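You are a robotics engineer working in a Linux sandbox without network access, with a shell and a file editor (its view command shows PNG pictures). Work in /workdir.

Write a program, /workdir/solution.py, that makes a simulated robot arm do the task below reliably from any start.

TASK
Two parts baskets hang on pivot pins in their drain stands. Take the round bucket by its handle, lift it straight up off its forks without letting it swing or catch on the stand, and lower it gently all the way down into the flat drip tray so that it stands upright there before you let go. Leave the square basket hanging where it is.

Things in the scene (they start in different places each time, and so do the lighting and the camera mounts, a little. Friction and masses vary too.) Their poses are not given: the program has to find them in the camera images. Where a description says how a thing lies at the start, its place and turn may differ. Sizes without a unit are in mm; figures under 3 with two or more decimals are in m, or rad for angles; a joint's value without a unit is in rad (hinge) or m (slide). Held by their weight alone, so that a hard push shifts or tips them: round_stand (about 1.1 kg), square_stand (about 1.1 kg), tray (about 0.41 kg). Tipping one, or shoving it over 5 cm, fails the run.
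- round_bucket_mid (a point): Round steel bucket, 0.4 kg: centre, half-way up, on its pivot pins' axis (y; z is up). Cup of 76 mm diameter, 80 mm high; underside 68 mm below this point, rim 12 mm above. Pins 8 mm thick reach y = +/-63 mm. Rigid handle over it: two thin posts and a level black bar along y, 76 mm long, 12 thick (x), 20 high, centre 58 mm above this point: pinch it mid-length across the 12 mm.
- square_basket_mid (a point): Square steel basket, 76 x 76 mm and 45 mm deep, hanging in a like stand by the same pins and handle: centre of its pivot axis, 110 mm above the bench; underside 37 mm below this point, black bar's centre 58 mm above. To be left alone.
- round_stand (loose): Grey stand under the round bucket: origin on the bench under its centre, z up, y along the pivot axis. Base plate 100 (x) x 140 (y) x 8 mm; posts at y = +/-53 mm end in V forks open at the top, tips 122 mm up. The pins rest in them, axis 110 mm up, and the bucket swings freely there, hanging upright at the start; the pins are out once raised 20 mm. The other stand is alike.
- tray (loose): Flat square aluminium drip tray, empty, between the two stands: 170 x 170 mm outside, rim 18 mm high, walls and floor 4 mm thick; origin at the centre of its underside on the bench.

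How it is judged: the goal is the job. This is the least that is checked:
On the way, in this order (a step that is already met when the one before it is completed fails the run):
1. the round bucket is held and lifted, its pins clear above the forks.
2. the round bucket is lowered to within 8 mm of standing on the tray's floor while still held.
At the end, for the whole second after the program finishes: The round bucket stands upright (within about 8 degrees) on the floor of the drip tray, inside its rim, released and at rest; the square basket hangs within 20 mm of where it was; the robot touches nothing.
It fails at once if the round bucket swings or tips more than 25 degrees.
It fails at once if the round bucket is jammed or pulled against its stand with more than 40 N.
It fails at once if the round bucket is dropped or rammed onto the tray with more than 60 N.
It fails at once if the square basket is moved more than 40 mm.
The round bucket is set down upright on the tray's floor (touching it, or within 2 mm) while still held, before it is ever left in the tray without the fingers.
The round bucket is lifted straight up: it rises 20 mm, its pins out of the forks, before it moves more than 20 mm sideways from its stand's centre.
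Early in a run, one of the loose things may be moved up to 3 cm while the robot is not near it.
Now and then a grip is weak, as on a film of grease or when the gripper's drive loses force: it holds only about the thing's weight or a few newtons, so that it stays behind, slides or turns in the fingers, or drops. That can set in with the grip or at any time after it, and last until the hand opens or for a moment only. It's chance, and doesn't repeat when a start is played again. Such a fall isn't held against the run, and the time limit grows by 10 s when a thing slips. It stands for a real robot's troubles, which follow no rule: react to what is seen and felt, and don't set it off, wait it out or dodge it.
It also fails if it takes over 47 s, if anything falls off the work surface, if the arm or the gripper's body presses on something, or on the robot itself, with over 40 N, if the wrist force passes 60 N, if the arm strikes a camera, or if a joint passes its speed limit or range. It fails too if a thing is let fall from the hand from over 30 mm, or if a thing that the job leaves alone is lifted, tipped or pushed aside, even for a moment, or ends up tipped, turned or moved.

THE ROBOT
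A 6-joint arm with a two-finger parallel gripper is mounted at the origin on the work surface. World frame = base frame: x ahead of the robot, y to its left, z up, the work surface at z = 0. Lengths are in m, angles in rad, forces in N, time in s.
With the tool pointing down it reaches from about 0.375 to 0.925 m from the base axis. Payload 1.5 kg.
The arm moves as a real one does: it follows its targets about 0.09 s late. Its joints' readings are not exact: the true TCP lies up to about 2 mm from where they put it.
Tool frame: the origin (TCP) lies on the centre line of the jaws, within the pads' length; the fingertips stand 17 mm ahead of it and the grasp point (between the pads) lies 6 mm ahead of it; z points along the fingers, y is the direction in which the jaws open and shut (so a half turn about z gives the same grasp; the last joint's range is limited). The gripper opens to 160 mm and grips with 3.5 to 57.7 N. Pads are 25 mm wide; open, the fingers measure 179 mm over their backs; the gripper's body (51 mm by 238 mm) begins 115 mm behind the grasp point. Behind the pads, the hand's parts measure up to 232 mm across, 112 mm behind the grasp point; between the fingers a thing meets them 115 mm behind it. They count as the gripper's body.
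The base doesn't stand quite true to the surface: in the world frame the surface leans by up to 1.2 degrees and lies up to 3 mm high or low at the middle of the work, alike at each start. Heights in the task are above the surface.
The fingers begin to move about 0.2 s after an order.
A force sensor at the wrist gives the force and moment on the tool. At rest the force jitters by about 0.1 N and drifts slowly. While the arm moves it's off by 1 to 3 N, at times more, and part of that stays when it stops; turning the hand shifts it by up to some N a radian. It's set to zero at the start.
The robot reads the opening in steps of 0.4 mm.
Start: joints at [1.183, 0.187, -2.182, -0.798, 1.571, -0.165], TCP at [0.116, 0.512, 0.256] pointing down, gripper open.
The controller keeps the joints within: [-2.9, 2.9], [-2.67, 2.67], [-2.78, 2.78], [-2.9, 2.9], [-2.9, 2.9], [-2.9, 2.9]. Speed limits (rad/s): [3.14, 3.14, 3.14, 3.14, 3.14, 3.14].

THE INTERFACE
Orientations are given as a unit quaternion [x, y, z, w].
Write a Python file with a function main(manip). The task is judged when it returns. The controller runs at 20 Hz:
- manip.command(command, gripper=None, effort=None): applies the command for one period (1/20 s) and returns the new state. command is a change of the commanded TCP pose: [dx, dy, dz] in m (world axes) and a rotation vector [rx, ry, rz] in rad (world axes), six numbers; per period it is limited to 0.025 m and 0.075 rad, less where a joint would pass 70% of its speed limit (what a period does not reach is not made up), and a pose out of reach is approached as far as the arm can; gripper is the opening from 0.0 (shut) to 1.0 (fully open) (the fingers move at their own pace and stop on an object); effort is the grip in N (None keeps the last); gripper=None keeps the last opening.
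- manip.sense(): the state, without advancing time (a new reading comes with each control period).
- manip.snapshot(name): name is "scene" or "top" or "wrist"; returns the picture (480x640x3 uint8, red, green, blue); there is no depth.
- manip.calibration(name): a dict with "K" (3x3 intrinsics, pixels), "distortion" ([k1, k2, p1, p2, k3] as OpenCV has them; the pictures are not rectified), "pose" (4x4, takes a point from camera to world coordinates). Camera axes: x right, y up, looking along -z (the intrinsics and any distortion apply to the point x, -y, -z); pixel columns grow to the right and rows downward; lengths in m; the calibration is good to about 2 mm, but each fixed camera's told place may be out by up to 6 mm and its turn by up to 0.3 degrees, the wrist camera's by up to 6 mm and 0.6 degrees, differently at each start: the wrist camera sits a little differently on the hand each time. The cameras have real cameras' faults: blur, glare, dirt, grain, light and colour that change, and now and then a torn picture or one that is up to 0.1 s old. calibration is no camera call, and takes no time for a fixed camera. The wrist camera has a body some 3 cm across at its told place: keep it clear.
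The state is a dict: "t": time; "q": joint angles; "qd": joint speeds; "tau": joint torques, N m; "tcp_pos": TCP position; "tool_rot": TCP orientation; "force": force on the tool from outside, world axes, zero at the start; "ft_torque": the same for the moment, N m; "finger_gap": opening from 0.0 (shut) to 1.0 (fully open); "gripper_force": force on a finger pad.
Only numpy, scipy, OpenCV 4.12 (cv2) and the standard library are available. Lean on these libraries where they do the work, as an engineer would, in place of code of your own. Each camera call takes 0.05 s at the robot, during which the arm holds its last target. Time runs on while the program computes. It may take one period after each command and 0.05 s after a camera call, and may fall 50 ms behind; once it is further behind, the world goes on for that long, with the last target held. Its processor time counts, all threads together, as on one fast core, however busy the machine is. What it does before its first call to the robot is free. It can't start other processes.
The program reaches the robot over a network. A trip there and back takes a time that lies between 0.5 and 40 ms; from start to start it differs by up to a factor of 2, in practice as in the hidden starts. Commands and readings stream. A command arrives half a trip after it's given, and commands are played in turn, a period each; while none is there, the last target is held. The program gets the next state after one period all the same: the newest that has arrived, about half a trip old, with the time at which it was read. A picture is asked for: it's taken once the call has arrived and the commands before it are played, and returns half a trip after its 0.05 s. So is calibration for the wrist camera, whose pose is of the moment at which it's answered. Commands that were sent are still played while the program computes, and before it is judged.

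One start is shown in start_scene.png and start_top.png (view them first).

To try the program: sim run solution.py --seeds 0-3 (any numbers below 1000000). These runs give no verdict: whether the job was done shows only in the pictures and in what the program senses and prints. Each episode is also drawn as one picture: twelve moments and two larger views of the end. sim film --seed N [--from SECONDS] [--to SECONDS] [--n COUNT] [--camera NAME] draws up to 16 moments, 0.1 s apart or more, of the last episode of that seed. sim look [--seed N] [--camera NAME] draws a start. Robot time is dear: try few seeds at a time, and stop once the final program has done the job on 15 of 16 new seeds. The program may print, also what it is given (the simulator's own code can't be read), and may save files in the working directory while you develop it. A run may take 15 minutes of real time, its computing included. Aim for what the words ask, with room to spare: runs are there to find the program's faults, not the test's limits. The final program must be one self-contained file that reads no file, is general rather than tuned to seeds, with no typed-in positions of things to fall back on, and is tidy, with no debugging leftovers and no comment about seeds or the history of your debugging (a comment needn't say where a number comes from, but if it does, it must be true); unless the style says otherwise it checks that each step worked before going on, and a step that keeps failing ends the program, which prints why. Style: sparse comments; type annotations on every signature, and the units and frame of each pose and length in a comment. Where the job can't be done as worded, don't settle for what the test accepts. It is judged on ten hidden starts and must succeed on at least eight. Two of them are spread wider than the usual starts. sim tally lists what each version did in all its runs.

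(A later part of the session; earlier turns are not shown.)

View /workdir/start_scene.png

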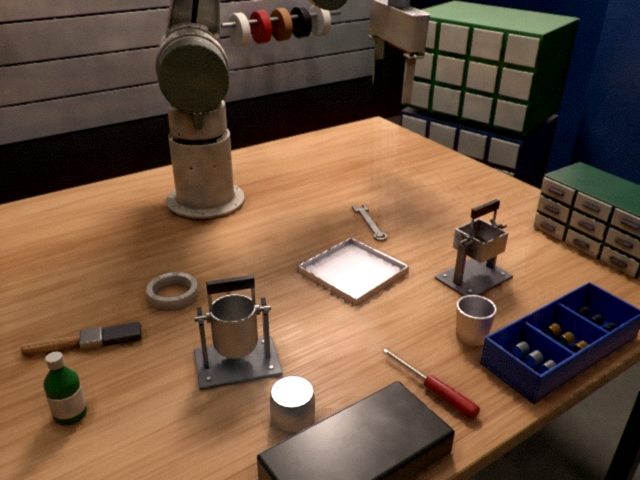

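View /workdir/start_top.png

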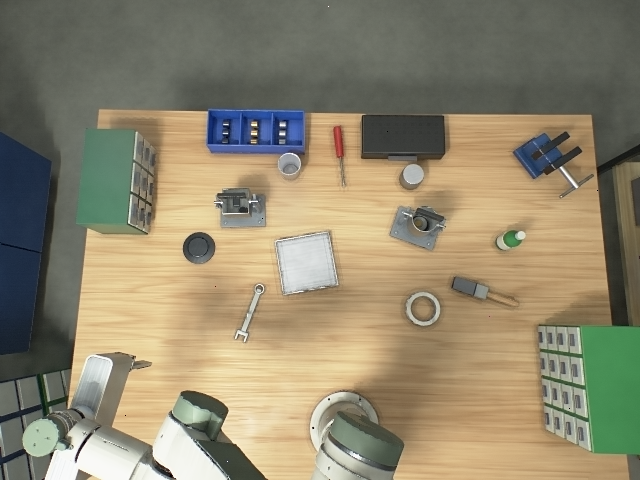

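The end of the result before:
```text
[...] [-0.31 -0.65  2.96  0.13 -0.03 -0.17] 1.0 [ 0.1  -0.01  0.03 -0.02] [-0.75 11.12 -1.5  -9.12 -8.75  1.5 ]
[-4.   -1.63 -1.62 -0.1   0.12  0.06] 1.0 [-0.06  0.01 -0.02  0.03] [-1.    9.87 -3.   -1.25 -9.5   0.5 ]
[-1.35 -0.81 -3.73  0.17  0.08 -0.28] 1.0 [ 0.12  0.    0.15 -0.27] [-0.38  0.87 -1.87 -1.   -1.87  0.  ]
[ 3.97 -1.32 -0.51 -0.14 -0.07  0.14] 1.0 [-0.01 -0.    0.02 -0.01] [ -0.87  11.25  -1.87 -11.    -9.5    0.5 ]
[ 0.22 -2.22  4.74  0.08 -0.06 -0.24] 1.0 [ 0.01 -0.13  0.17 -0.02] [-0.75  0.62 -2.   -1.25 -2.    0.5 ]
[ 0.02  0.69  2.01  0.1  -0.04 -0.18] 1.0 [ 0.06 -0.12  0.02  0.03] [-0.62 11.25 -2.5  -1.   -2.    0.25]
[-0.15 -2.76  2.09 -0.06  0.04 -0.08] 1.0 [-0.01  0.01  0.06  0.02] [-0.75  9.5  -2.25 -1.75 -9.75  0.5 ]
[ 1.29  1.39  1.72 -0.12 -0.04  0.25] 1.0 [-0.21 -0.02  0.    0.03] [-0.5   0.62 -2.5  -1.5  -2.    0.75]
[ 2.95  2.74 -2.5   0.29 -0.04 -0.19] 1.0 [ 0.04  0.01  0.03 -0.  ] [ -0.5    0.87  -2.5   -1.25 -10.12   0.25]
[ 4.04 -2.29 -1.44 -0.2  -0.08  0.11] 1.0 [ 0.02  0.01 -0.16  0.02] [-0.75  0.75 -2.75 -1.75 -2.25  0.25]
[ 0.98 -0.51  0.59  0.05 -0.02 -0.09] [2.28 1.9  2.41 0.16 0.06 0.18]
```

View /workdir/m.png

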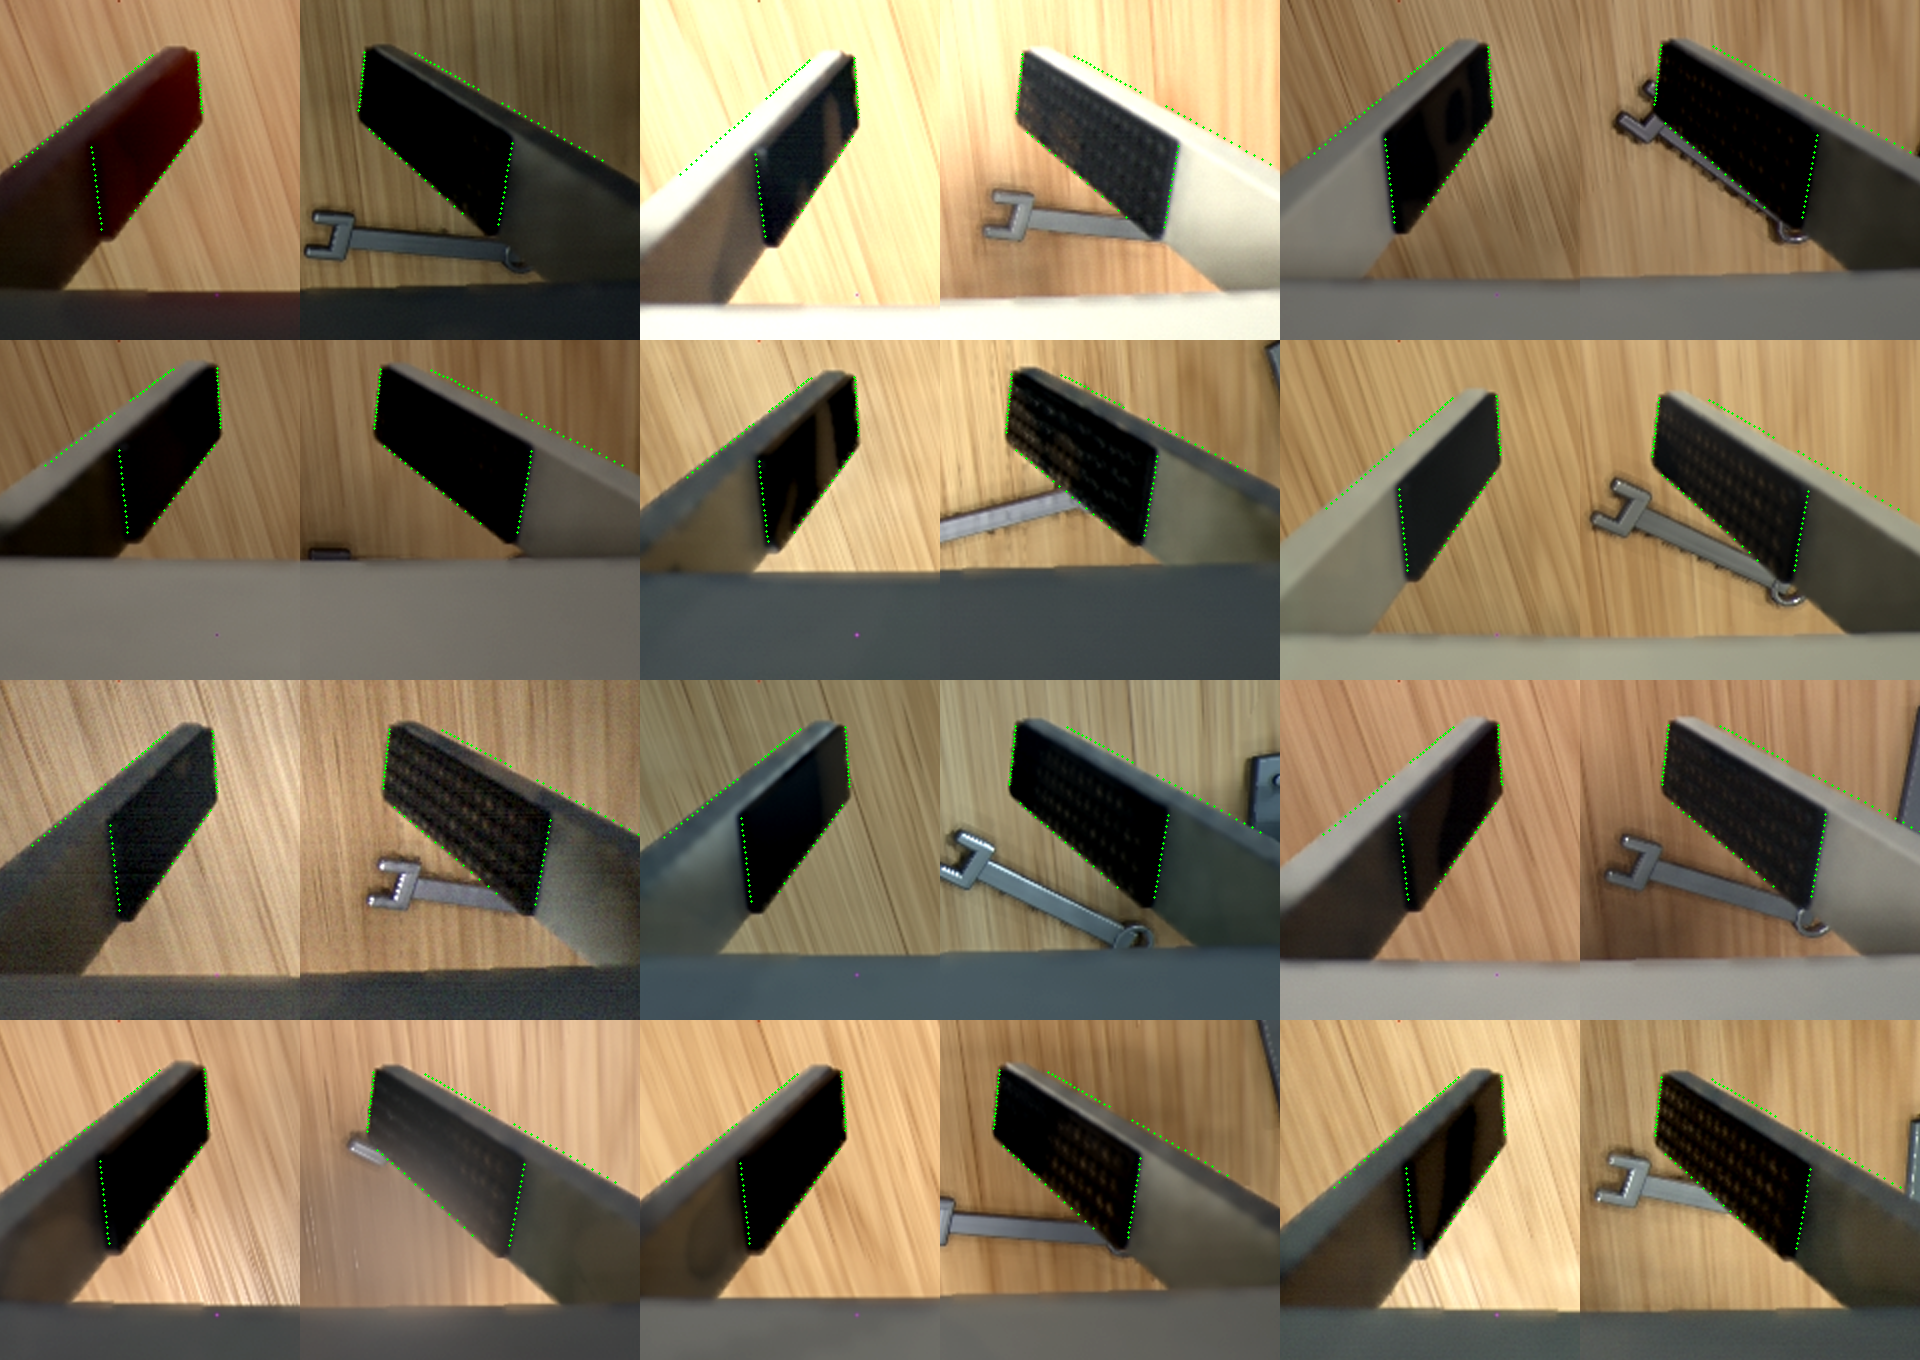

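```bash
cd /workdir; cat > solution.py <<'E'
"""Lift the round bucket off its forks and stand it in the drip tray.

Units are m, rad, N and s. A pose is a 4x4 matrix from a thing's frame to the world frame,
unless its comment names another frame. Things are found by fitting edge models to pictures.
"""
from __future__ import annotations

from dataclasses import dataclass
from typing import Any, Callable, Sequence

import cv2
import numpy as np
from scipy import ndimage
from scipy.optimize import least_squares
from scipy.spatial.transform import Rotation

cv2.setNumThreads(1)
Array = np.ndarray
Vector = Sequence[float] | Array

PERIOD = 0.05  # s
OPENING = 0.160  # m, jaw gap when fully open
APPROACH_GAP = 0.044  # m, jaw gap around the bar
GRIP = 40.0  # N

# Heights in m, bucket frame: it coincides with the stand's frame while the bucket hangs there.
UNDERSIDE, PIVOT, RIM, BAR_MIDDLE = 0.042, 0.110, 0.122, 0.168
GRASP_HEIGHT = 0.160  # m, TCP in the bucket frame
LOOK_HEIGHT = 0.255  # m, TCP in the bucket frame
TRAY_FLOOR = 0.004  # m, tray frame
TRIAL_LIFT = 0.028  # m up the world's z: the pins are out of the forks
CARRY_HEIGHT = 0.140  # m, underside above the bench: over the fork tips

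AREA = np.array([[0.25, -0.65], [0.95, 0.65]])  # m, world x and y: the bench within reach
CELL = 0.004  # m, grid over AREA


class Failure(Exception):
    """A step did not work."""


class Slip(Failure):
    """The bucket moved in the fingers or left them."""


# ---------------------------------------------------------------- geometry

def pose_of(position: Vector = (0, 0, 0), rotvec: Vector = (0, 0, 0)) -> Array:
    pose = np.eye(4)
    pose[:3, :3] = Rotation.from_rotvec(rotvec).as_matrix()
    pose[:3, 3] = position
    return pose


def raised(dz: float) -> Array:
    return pose_of((0, 0, dz))


def turned(yaw: float) -> Array:
    return pose_of(rotvec=(0, 0, yaw))


def apply(pose: Array, points: Vector) -> Array:
    return np.asarray(points) @ pose[:3, :3].T + pose[:3, 3]


def azimuth(vector: Array) -> float:
    return float(np.arctan2(vector[1], vector[0]))


def difference(goal: Array, start: Array) -> Array:
    """Shift in m and rotation vector in rad from start to goal, in the axes both are given in."""
    return np.r_[goal[:3, 3] - start[:3, 3], Rotation.from_matrix(goal[:3, :3] @ start[:3, :3].T).as_rotvec()]


def tilt(pose: Array) -> float:
    return float(np.arccos(np.clip(pose[2, 2], -1, 1)))


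@dataclass
class Prism:
    outline: Array  # m, x and y in the model's frame, convex and anticlockwise
    bottom: float  # m, z in the model's frame
    top: float  # m, z in the model's frame

    def normals(self) -> Array:
        side = np.roll(self.outline, -1, 0) - self.outline
        return side[:, ::-1] * [1, -1] / np.linalg.norm(side, axis=1, keepdims=True)

    def corners(self) -> Array:
        return np.array([np.c_[self.outline, np.full(len(self.outline), z)] for z in (self.bottom, self.top)])

    def edges(self, eye: Array) -> Array:
        """End points of the sharp edges, and of a round side's outline as seen from the eye."""
        rings = self.corners()
        facing = np.sum(self.normals() * (eye[:2] - self.outline), axis=1) > 0
        upright = (facing != np.roll(facing, 1)) | (len(self.outline) == 4)
        level = np.stack([rings, np.roll(rings, -1, 1)], axis=2).reshape(-1, 2, 3)
        return np.vstack([level, rings.swapaxes(0, 1)[upright]])

    def hides(self, points: Array, eye: Array) -> Array:
        side = self.normals()
        normal = np.vstack([np.c_[side, np.zeros(len(side))], [0, 0, 1], [0, 0, -1]])
        offset = np.r_[np.sum(side * self.outline, axis=1), self.top, -self.bottom] - 1e-5
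        rate = (eye - points) @ normal.T + 1e-12
        crossing = (offset - points @ normal.T) / rate
        return np.where(rate < 0, crossing, 0).max(1) < np.where(rate > 0, crossing, 1).min(1)


def box(dx: float, dy: float, bottom: float, top: float, x: float = 0.0, y: float = 0.0) -> Prism:
    return Prism(np.array([[-1, -1], [1, -1], [1, 1], [-1, 1]]) * [dx / 2, dy / 2] + [x, y], bottom, top)


def cylinder(radius: float, bottom: float, top: float) -> Prism:
    angle = np.linspace(0, 2 * np.pi, 32, endpoint=False)
    return Prism(radius * np.c_[np.cos(angle), np.sin(angle)], bottom, top)


def sample(edges: Array, spacing: float) -> tuple[Array, Array]:
    """Points every `spacing` m along the edges, and their unit tangents."""
    start, end = edges.swapaxes(0, 1)
    length = np.linalg.norm(end - start, axis=1)
    along = np.arange(spacing / 2, length.sum(), spacing)
    index = np.searchsorted(np.cumsum(length), along)
    tangents = ((end - start) / length[:, None])[index]
    return end[index] - tangents * (np.cumsum(length)[index] - along)[:, None], tangents


# Models in m, each in the thing's own frame: stand, bucket or tray.
Model = list[Prism]
STAND = [box(0.100, 0.140, 0, 0.008), *(box(0.014, 0.010, 0.008, 0.104, y=y) for y in (-0.053, 0.053))]
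BAR = [box(0.012, 0.076, BAR_MIDDLE - 0.010, BAR_MIDDLE + 0.010)]
BUCKET = BAR + [cylinder(0.038, UNDERSIDE, RIM)]
BASKET = BAR + [box(0.076, 0.076, 0.073, 0.118)]
TRAY = [*(box(0.170, 0.004, 0, 0.018, y=y) for y in (-0.083, 0.083)),
        *(box(0.004, 0.170, 0, 0.018, x=x) for x in (-0.083, 0.083))]


def hand_model(gap: float) -> Model:
    """Fingers and the underside of the body with a margin, in m in the tool frame."""
    fingers = [box(0.029, 0.014, -0.109, 0.019, y=side * (gap / 2 + 0.005)) for side in (-1, 1)]
    return fingers + [box(0.051, 0.238, -0.110, -0.109)]


def pad_edges(gap: float) -> Array:
    """The pads' edges that the wrist camera sees against the bench, in m in the tool frame."""
    pad = np.array([[[-0.0125, gap / 2, -0.040], [-0.0125, gap / 2, 0.012]],
                    [[-0.010, gap / 2, 0.017], [0.010, gap / 2, 0.017]]])
    return np.vstack([pad, pad * [1, -1, 1]])


# ---------------------------------------------------------------- vision

def edge_field(image: Array, blur: float) -> Array:
    """Cosine and sine of twice the gradient's direction, fading out where the contrast is only grain."""
    smooth = cv2.GaussianBlur(image.astype(np.float32), (0, 0), blur)
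    gx, gy = cv2.Sobel(smooth, -1, 1, 0), cv2.Sobel(smooth, -1, 0, 1)
    xx, yy, xy = (cv2.transform(product, np.ones((1, 3))) for product in (gx * gx, gy * gy, gx * gy))
    grain = max(float(np.median((xx + yy)[::4, ::4])), 100.0)
    return np.dstack([xx - yy, 2 * xy]) / (xx + yy + 9 * grain)[..., None]


@dataclass
class Fit:
    pose: Array  # the thing's frame to world
    score: float  # 0 to 1: how much of the model the picture bears out


class View:
    def __init__(self, picture: Array, calibration: dict[str, Any], pose: Array, blur: float) -> None:
        self.K = np.asarray(calibration["K"], float)
        self.pose = pose  # camera to world
        self.image = cv2.undistort(picture, self.K, np.asarray(calibration["distortion"], float))
        self.smooth = cv2.GaussianBlur(self.image.astype(np.float32), (0, 0), 0.8)
        self.field = edge_field(self.image, blur)
        self.clear = np.ones(picture.shape[:2], np.uint8)

    def project(self, points: Array) -> Array:
        rays = ((points - self.pose[:3, 3]) @ self.pose[:3, :3] * [1, -1, -1]) @ self.K.T
        return rays[..., :2] / rays[..., 2:]

    def mask(self, model: Model, pose: Array) -> None:
        for prism in model:
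            pixels = self.project(apply(pose, prism.corners().reshape(-1, 3)))
            cv2.fillConvexPoly(self.clear, cv2.convexHull(np.rint(pixels).astype(np.int32)), 0)
        self.field *= self.clear[..., None]

    def visible(self, model: Model, pose: Array, spacing: float) -> tuple[Array, Array]:
        """Edge points and tangents in the model's frame that the model itself doesn't hide."""
        eye = apply(np.linalg.inv(pose), self.pose[:3, 3])
        points, tangents = sample(np.vstack([prism.edges(eye) for prism in model]), spacing)
        seen = ~np.any([prism.hides(points, eye) for prism in model], axis=0)
        return points[seen], tangents[seen]

    def outline_scores(self, plate: Prism, yaws: Array) -> Array:
        """Match of a level rectangle for each yaw and each cell of AREA."""
        grid = np.stack(np.meshgrid(*(np.arange(*span, CELL) for span in AREA.T), [plate.top]), -1)[:, :, 0]
        plan = cv2.remap(self.smooth, self.project(grid).astype(np.float32), None, cv2.INTER_LINEAR,
                         borderMode=cv2.BORDER_REPLICATE)
        field = edge_field(plan, 0.6)
        half = int(np.linalg.norm(plate.outline[0]) / CELL) + 2
        points, tangents = sample(plate.edges(np.zeros(3))[:4], CELL / 2)
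        scores = []
        for yaw in yaws:
            kernel = np.zeros((2 * half + 1, 2 * half + 1), np.float32)
            columns, rows, _ = np.rint(apply(turned(yaw), points) / CELL + half).astype(int).T
            np.add.at(kernel, (rows, columns), (tangents[:, 1] ** 2 - tangents[:, 0] ** 2) / len(points))
            response = cv2.transform(field, np.array([[np.cos(2 * yaw), np.sin(2 * yaw)]]))
            scores.append(cv2.dilate(cv2.filter2D(response, -1, kernel), np.ones((5, 5))))
        return np.array(scores)

    def search(self, model: Model, guess: Array, reach: float, turns: Vector, step: float = 0.002) -> Fit:
        """Best match within `reach` m of the guess along world x and y, at each of the turns in rad."""
        offsets = np.arange(-reach, reach + step / 2, step)
        shifts = np.stack(np.meshgrid(offsets, offsets), -1).reshape(-1, 2).astype(np.float32)
        best = Fit(guess, -1.0)
        for turn in turns:
            pose = guess @ turned(turn)
            points, tangents = self.visible(model, pose, 0.006)
            world = apply(pose, points)
            pixels = self.project(world)
            along = (self.project(apply(pose, points + 1e-3 * tangents)) - pixels) @ [1, 1j]
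            wanted = -along ** 2 / np.abs(along) / np.abs(along).sum()
            slope = np.float32([self.project(world + 1e-3 * axis) - pixels for axis in np.eye(3)[:2]]) / 1e-3
            seen = cv2.remap(self.field, np.float32(pixels) + np.tensordot(shifts, slope, 1), None, cv2.INTER_LINEAR)
            scores = seen.reshape(len(shifts), -1) @ np.float32(np.c_[wanted.real, wanted.imag]).ravel()
            if scores.max() > best.score:
                best = Fit(pose_of((*shifts[scores.argmax()], 0)) @ pose, float(scores.max()))
        return best

    def nearest_edges(self, pixels: Array, normals: Array, reach: float) -> tuple[Array, Array]:
        """The strongest edge about `reach` pixels along each normal, and a weight from 0 to 1."""
        steps = np.arange(-1.5 * reach, 1.5 * reach + 0.1, 0.25)
        line = pixels[:, None] + steps[:, None] * normals[:, None]
        across = normals[:, None, ::-1] * [1, -1]
        profile = np.mean([cv2.remap(self.smooth, np.float32(line + k * across), None, cv2.INTER_CUBIC)
                           for k in (-1.5, 0, 1.5)], axis=0)
        slope = np.linalg.norm(ndimage.gaussian_filter1d(profile, 1.5, axis=1, order=1, mode="nearest"), axis=2)
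        peak = slope == ndimage.maximum_filter1d(slope, 5, axis=1)
        peak[:, [0, -1]] = False
        merit = slope * peak * np.exp(-0.5 * (steps / reach) ** 2)
        return pixels + steps[merit.argmax(1), None] * normals, np.minimum(merit.max(1) / 2.5, 1)

    def align(self, points: Array, tangents: Array, guess: Array, pivot: Vector, spread: Vector,
              reaches: Vector) -> Fit:
        """Fit a pose to the edges; spread is the guess's doubt in m and rad about the pivot, in its own frame."""
        def place(change: Array) -> Array:
            return guess @ pose_of(pivot + (change * spread)[:3], (change * spread)[3:]) @ pose_of(np.negative(pivot))

        def miss(change: Array) -> Array:
            return np.sum((self.project(apply(place(change), points)) - targets) * normals, axis=1)

        def cost(change: Array) -> Array:
            scaled = miss(change) / max(reach / 3, 0.7)
            return np.r_[0.5 * weights * np.sign(scaled) * np.sqrt(np.log1p(scaled ** 2)), change]

        best = np.zeros(6)
        for reach in reaches:
            pixels = self.project(apply(place(best), points))
            along = self.project(apply(place(best), points + 1e-3 * tangents)) - pixels
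            normals = along[:, ::-1] * [1, -1] / np.linalg.norm(along, axis=1, keepdims=True)
            targets, weights = self.nearest_edges(pixels, normals, reach)
            clear = cv2.remap(self.clear, np.float32(pixels[None]), None, cv2.INTER_NEAREST)[0]
            weights *= clear
            best = least_squares(cost, best, max_nfev=6).x
        return Fit(place(best), float(np.sum((np.abs(miss(best)) < 1.2) & (weights > 0.2)) / max(clear.sum(), 30)))

    def refine(self, model: Model, guess: Array, pivot: float, spread: Vector, reaches: Vector = (5, 3, 2, 2)) -> Fit:
        return self.align(*self.visible(model, guess, 0.003), guess, (0, 0, pivot), spread, reaches)


def likely_places(views: list[View], plate: Prism, yaws: Array, count: int) -> list[Array]:
    """Poses on the bench at which the views show the plate's outline best."""
    scores = sum(view.outline_scores(plate, yaws) for view in views)
    best = scores.max(0)
    poses = []
    for _ in range(count):
        row, column = np.unravel_index(best.argmax(), best.shape)
        x, y = AREA[0] + CELL * np.array([column, row])
        poses.append(pose_of((x, y, 0), (0, 0, yaws[scores[:, row, column].argmax()])))
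        cv2.circle(best, (int(column), int(row)), 12, -1, -1)
    return poses


def match(views: list[View], model: Model, guess: Array) -> Fit:
    """Each fixed camera has its own error, so each is matched alone and the places are averaged."""
    fits = [view.search(model, guess, 0.016, (-0.05, 0.05)) for view in views]
    pose = guess.copy()
    pose[:3, 3] = np.mean([fit.pose[:3, 3] for fit in fits], axis=0)
    return Fit(pose, float(np.mean([fit.score for fit in fits])))


def survey(views: list[View]) -> tuple[Array, Array]:
    """Rough poses of the round bucket's stand and of the tray."""
    places = likely_places(views, box(0.168, 0.168, 0, 0.012), np.radians(np.arange(-45, 45, 3)), 3)
    tray = max((match(views, TRAY, place) for place in places), key=lambda fit: fit.score)
    places = likely_places(views, box(0.100, 0.140, 0, 0.006), np.radians(np.arange(-90, 90, 5)), 24)
    places = [place for place in places if np.linalg.norm(difference(place, tray.pose)[:2]) > 0.11]
    fits = sorted((match(views, STAND + BAR, place) for place in places), key=lambda fit: -fit.score)
    pairs = [(match(views, STAND + BUCKET, fit.pose), match(views, STAND + BASKET, fit.pose)) for fit in fits[:4]]
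    rounds = [bucket for bucket, basket in pairs if bucket.score > max(basket.score, 0.3)]
    print("survey", tray.score, [(round(a.score, 2), round(b.score, 2)) for a, b in pairs])  # DEV
    if tray.score < 0.3 or not rounds:
        raise Failure("the fixed cameras don't show both the tray and the round bucket")
    return max(rounds, key=lambda fit: fit.score).pose, tray.pose


# ---------------------------------------------------------------- robot

class Robot:
    def __init__(self, manip: Any) -> None:
        self.manip = manip
        self.state = manip.sense()
        self.target = self.tool()  # the TCP pose at which the commands so far will leave the arm
        self.wrist = manip.calibration("wrist")
        self.mount = np.linalg.inv(self.tool()) @ self.wrist["pose"]  # camera to tool frame

    def tool(self) -> Array:
        return pose_of(self.state["tcp_pos"], Rotation.from_quat(self.state["tool_rot"]).as_rotvec())

    def gap(self) -> float:
        return self.state["finger_gap"] * OPENING

    def step(self, pose: Array, gap: float | None = None, effort: float | None = None) -> None:
        opening = None if gap is None else gap / OPENING
        self.state = self.manip.command(difference(pose, self.target), gripper=opening, effort=effort)
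        self.target = pose

    def wait(self, seconds: float) -> Array:
        """Hold still; returns the mean force in N, world axes."""
        forces = []
        for _ in range(round(seconds / PERIOD)):
            self.step(self.target)
            forces.append(self.state["force"])
        return np.mean(forces, axis=0)

    def rest(self) -> None:
        self.wait(0.15)
        for _ in range(12):
            if np.abs(self.state["qd"]).max() < 0.008:
                break
            self.wait(PERIOD)
        self.target = self.tool()

    def move(self, goal: Array, speed: float = 0.4, accel: float = 1.0,
             stop: Callable[[], bool] = lambda: False) -> bool:
        """Move the TCP round the base to the goal within speed (m/s) and accel (m/s2); False if stopped short."""
        start_angle, goal_angle = azimuth(self.target[:3, 3]), azimuth(goal[:3, 3])
        start = turned(-start_angle) @ self.target
        change = difference(turned(-goal_angle) @ goal, start)
        sweep = goal_angle - start_angle
        length = np.hypot(np.linalg.norm(change[:3]), sweep * (start[0, 3] + max(change[0], 0)))
        angle = np.linalg.norm(change[3:] + [0, 0, sweep])
        duration = max(np.pi / 2 * max(length / speed, angle / 1.35), np.pi * np.sqrt(length / accel / 2), 0.15)
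        count = int(np.ceil(duration / PERIOD))
        for share in (1 - np.cos(np.pi * np.arange(1, count + 1) / count)) / 2:
            pose = pose_of(rotvec=share * change[3:]) @ start
            pose[:3, 3] = start[:3, 3] + share * change[:3]
            self.step(turned(start_angle + share * sweep) @ pose)
            if stop():
                return False
        return True

    def reach(self, goal: Array, tolerance: float, speed: float = 0.4) -> None:
        """Move, then take out the arm's sag until the TCP reads within tolerance (m) of the goal."""
        for _ in range(4):
            self.move(goal, speed)
            self.rest()
            error = difference(goal, self.tool())
            print("  reach", round(self.state["t"], 2), (error * 1e3).round(1))  # DEV
            if np.linalg.norm(error[:3]) < tolerance and np.linalg.norm(error[3:]) < 10 * tolerance:
                return
        if np.linalg.norm(error[:3]) > tolerance + 0.002:
            raise Failure(f"the hand stays {np.linalg.norm(error[:3]) * 1e3:.0f} mm from its goal")

    def open(self, gap: float) -> None:
        self.step(self.target, gap)
        for _ in range(60):
            if abs(self.gap() - gap) < 0.004:
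                return
            self.wait(PERIOD)
        raise Failure("the fingers don't open")

    def fixed_views(self) -> list[View]:
        calibrations = {name: self.manip.calibration(name) for name in ("top", "scene")}
        pictures = {name: self.manip.snapshot(name) for name in calibrations}
        return [View(pictures[name], told, np.asarray(told["pose"]), 0.9) for name, told in calibrations.items()]

    def look(self) -> View:
        view = View(self.manip.snapshot("wrist"), self.wrist, self.tool() @ self.mount, 1.5)
        view.mask(hand_model(self.gap()), self.tool())
        return view

    def calibrate_wrist(self) -> None:
        """Correct the wrist camera's mount from where it sees the open pads."""
        view = View(self.manip.snapshot("wrist"), self.wrist, self.mount, 1.5)
        fit = view.align(*sample(pad_edges(self.gap()), 0.001), np.eye(4), self.mount[:3, 3],
                         [0.003] * 3 + [0.005] * 3, (12, 8, 4, 2, 2))
        print("pads", fit.score, (difference(np.linalg.inv(fit.pose) @ self.mount, self.mount) * 1e3).round(1))  # DEV
        if fit.score < 0.85:
            raise Failure("the wrist camera doesn't show the pads")
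        self.mount = np.linalg.inv(fit.pose) @ self.mount


def hand_over(bucket: Array, height: float) -> Array:
    """TCP pose across the bar at a height in the bucket frame, with the last joint nearest mid-range."""
    side = 1.0 if bucket[:2, 1] @ bucket[:2, 3] > 0 else -1.0
    return bucket @ np.array([[0, side, 0, 0], [side, 0, 0, 0], [0, 0, -1, height], [0, 0, 0, 1]])


# TASK
E
cat > task1.py <<'E'
def show(name, fit):
    print(name, round(fit.score,2), (fit.pose[:3,3]*1e3).round(1), Rotation.from_matrix(fit.pose[:3,:3]).as_euler('zyx',degrees=True).round(2), 'bar', (apply(fit.pose,(0,0,BAR_MIDDLE))*1e3).round(1))
def main(manip):
    r = Robot(manip)
    r.calibrate_wrist()
    stand, tray = survey(r.fixed_views())
    r.rest()
    print(r.state['t'])
    r.reach(hand_over(stand, LOOK_HEIGHT+.01), 0.01)
    r.step(r.target, APPROACH_GAP) if 0 else None
    for k in range(2):
        v = r.look()
        f = v.search(STAND+BUCKET, stand, 0.046, np.radians([-8,-4,0,4,8])); show('search', f)
        f = v.refine(STAND+BUCKET, f.pose, PIVOT, [.004,.004,.008,.015,.015,.05]); show('refine', f)
    b = f.pose
    side = hand_over(b, GRASP_HEIGHT)
    r.open(APPROACH_GAP)
    r.reach(hand_over(b, .21), .001)
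    v = r.look(); f = v.refine(STAND+BUCKET, b, PIVOT, [.002,.002,.003,.01,.01,.02]); show('mid', f)
    r.reach(hand_over(f.pose, GRASP_HEIGHT), .0005, .15)
    v = r.look(); f = v.refine(STAND+BUCKET, f.pose, PIVOT, [.002,.002,.003,.01,.01,.02]); show('low', f)
    show('bucket only', v.refine(BUCKET, f.pose, PIVOT, [.002,.002,.003,.01,.01,.02]))
    b=f.pose
    r.reach(hand_over(b, GRASP_HEIGHT), .0004, .15)
    r.step(r.target, 0.0, 10.); r.wait(.7); r.step(r.target, 0.0, GRIP); r.wait(.4)
    held = np.linalg.inv(r.tool()) @ b
    def inhand():
        v = r.look(); f = v.refine(BUCKET, r.tool()@held, BAR_MIDDLE, [.001,.002,.006,.05,.01,.01]); print('inhand', round(f.score,2), (difference(np.linalg.inv(r.tool())@f.pose, held)*1e3).round(1)); return v
    inhand()
    r.move(raised(TRIAL_LIFT)@r.target, .06, .4); r.rest(); inhand()
    r.move(raised(CARRY_HEIGHT-UNDERSIDE-TRIAL_LIFT)@r.target, .2, .7); r.rest(); inhand()
    g = r.target.copy(); g[:2,3]=tray[:2,3]
    r.move(g,.35); r.rest(); v=inhand()
    v.mask(BUCKET, r.tool()@held)
    f=v.search(TRAY,tray,.046,np.radians([-6,-3,0,3,6])); show('tray',f)
    f=v.refine(TRAY,f.pose,0,[.004,.004,.008,.015,.015,.05]); show('tray',f)
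    g=r.target.copy(); g[:3,3]+=apply(f.pose,(0,0,TRAY_FLOOR+.015))-apply(g@held,(0,0,UNDERSIDE))
    r.move(g,.2,.7); r.rest(); v=inhand(); f0=r.wait(.15)
    for k in range(50):
        r.step(raised(-.0005)@r.target)
        if r.state['force'][2]-f0[2]>6: break
    r.wait(.4); print('contact',k,apply(np.linalg.inv(f.pose)@r.tool()@held,(0,0,UNDERSIDE))*1e3, r.state['force']-f0)
    inhand()
    r.open(APPROACH_GAP); r.rest()
    r.move(raised(.1)@r.target,.2); r.rest(); r.look()
E
cat > rec.py <<'E'

import pickle, os, time as _time
_main = main
class _Rec:
    def __init__(s, m): s.m=m; s.log=[]; s.pics=[]; s.cal={}; s.last=None
    def sense(s): s.last=s.m.sense(); return s.last
    def command(s, c, gripper=None, effort=None):
        s.last=s.m.command(c, gripper=gripper, effort=effort); s.log.append((np.array(c),gripper,effort,s.last)); return s.last
    def snapshot(s, n):
        p=s.m.snapshot(n); s.pics.append((n,p,s.last)); return p
    def calibration(s, n):
        c=s.m.calibration(n); s.cal.setdefault(n,c); return c
def main(manip):
    np.set_printoptions(precision=3,suppress=True,linewidth=160)
    r=_Rec(manip)
    try: _main(r)
    finally:
        name=f'data/run_{int(_time.time())%100000}_{os.getpid()}.pkl'
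        print('saved',name,'t',r.last['t'])
        pickle.dump(dict(log=r.log,pics=r.pics,cal=r.cal),open(name,'wb'))
E
cat > t3.py <<'E'
from solution import *
import pickle,glob,time
np.set_printoptions(precision=3,suppress=True)
for f in sorted(glob.glob('data/st*')):
    d=pickle.load(open(f,'rb'))
    t=time.process_time()
    vs=[View(d[n][0][1],d[n][1],d[n][1]['pose'],.9) for n in('top','scene')]
    a,b=survey(vs); print(a[:2,3],b[:2,3],time.process_time()-t)
E
OPENBLAS_NUM_THREADS=1 python3 t3.py
```

```text
survey 0.6039421260356903 [(0.5, 0.54), (0.52, 0.42), (0.27, 0.26), (0.26, 0.23)]
[ 0.472 -0.371] [ 0.569 -0.018] 1.4141675389999997
survey 0.6328003406524658 [(0.47, 0.36), (0.44, 0.49), (0.25, 0.23), (0.21, 0.2)]
[0.642 0.326] [ 0.519 -0.118] 1.3698965750000003
survey 0.634543240070343 [(0.47, 0.52), (0.51, 0.43), (0.18, 0.17), (0.23, 0.22)]
[ 0.542 -0.301] [0.514 0.034] 0.8262105059999998
survey 0.6647186875343323 [(0.54, 0.46), (0.46, 0.52), (0.27, 0.25), (0.26, 0.24)]
[ 0.59  -0.309] [0.498 0.013] 0.7665822109999993
survey 0.6534650921821594 [(0.48, 0.54), (0.43, 0.32), (0.18, 0.18), (0.21, 0.19)]
[0.529 0.332] [ 0.571 -0.092] 0.8141251079999998
survey 0.5773551166057587 [(0.47, 0.51), (0.44, 0.33), (0.26, 0.23), (0.18, 0.17)]
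[0.667 0.244] [ 0.485 -0.085] 1.136113032
survey 0.48113149404525757 [(0.46, 0.49), (0.39, 0.29), (0.17, 0.18), (0.18, 0.15)]
[0.619 0.299] [ 0.516 -0.05 ] 1.0826203399999992
survey 0.5758184194564819 [(0.49, 0.41), (0.41, 0.48), (0.22, 0.22), (0.21, 0.2)]
[ 0.571 -0.293] [ 0.414 -0.116] 1.1464780650000002
survey 0.5712727606296539 [(0.47, 0.39), (0.38, 0.43), (0.2, 0.2), (0.14, 0.14)]
[ 0.521 -0.319] [ 0.616 -0.053] 1.1131825170000003
survey 0.6454760134220123 [(0.5, 0.55), (0.49, 0.38), (0.26, 0.21), (0.24, 0.21)]
[0.591 0.318] [0.476 0.005] 1.1513749339999997
survey 0.6299247145652771 [(0.45, 0.5), (0.46, 0.37), (0.25, 0.23), (0.35, 0.26)]
[0.524 0.387] [0.484 0.101] 1.096188906
survey 0.579619824886322 [(0.57, 0.47), (0.38, 0.43), (0.28, 0.25), (0.2, 0.2)]
[ 0.582 -0.382] [0.582 0.042] 1.0933008690000001
```

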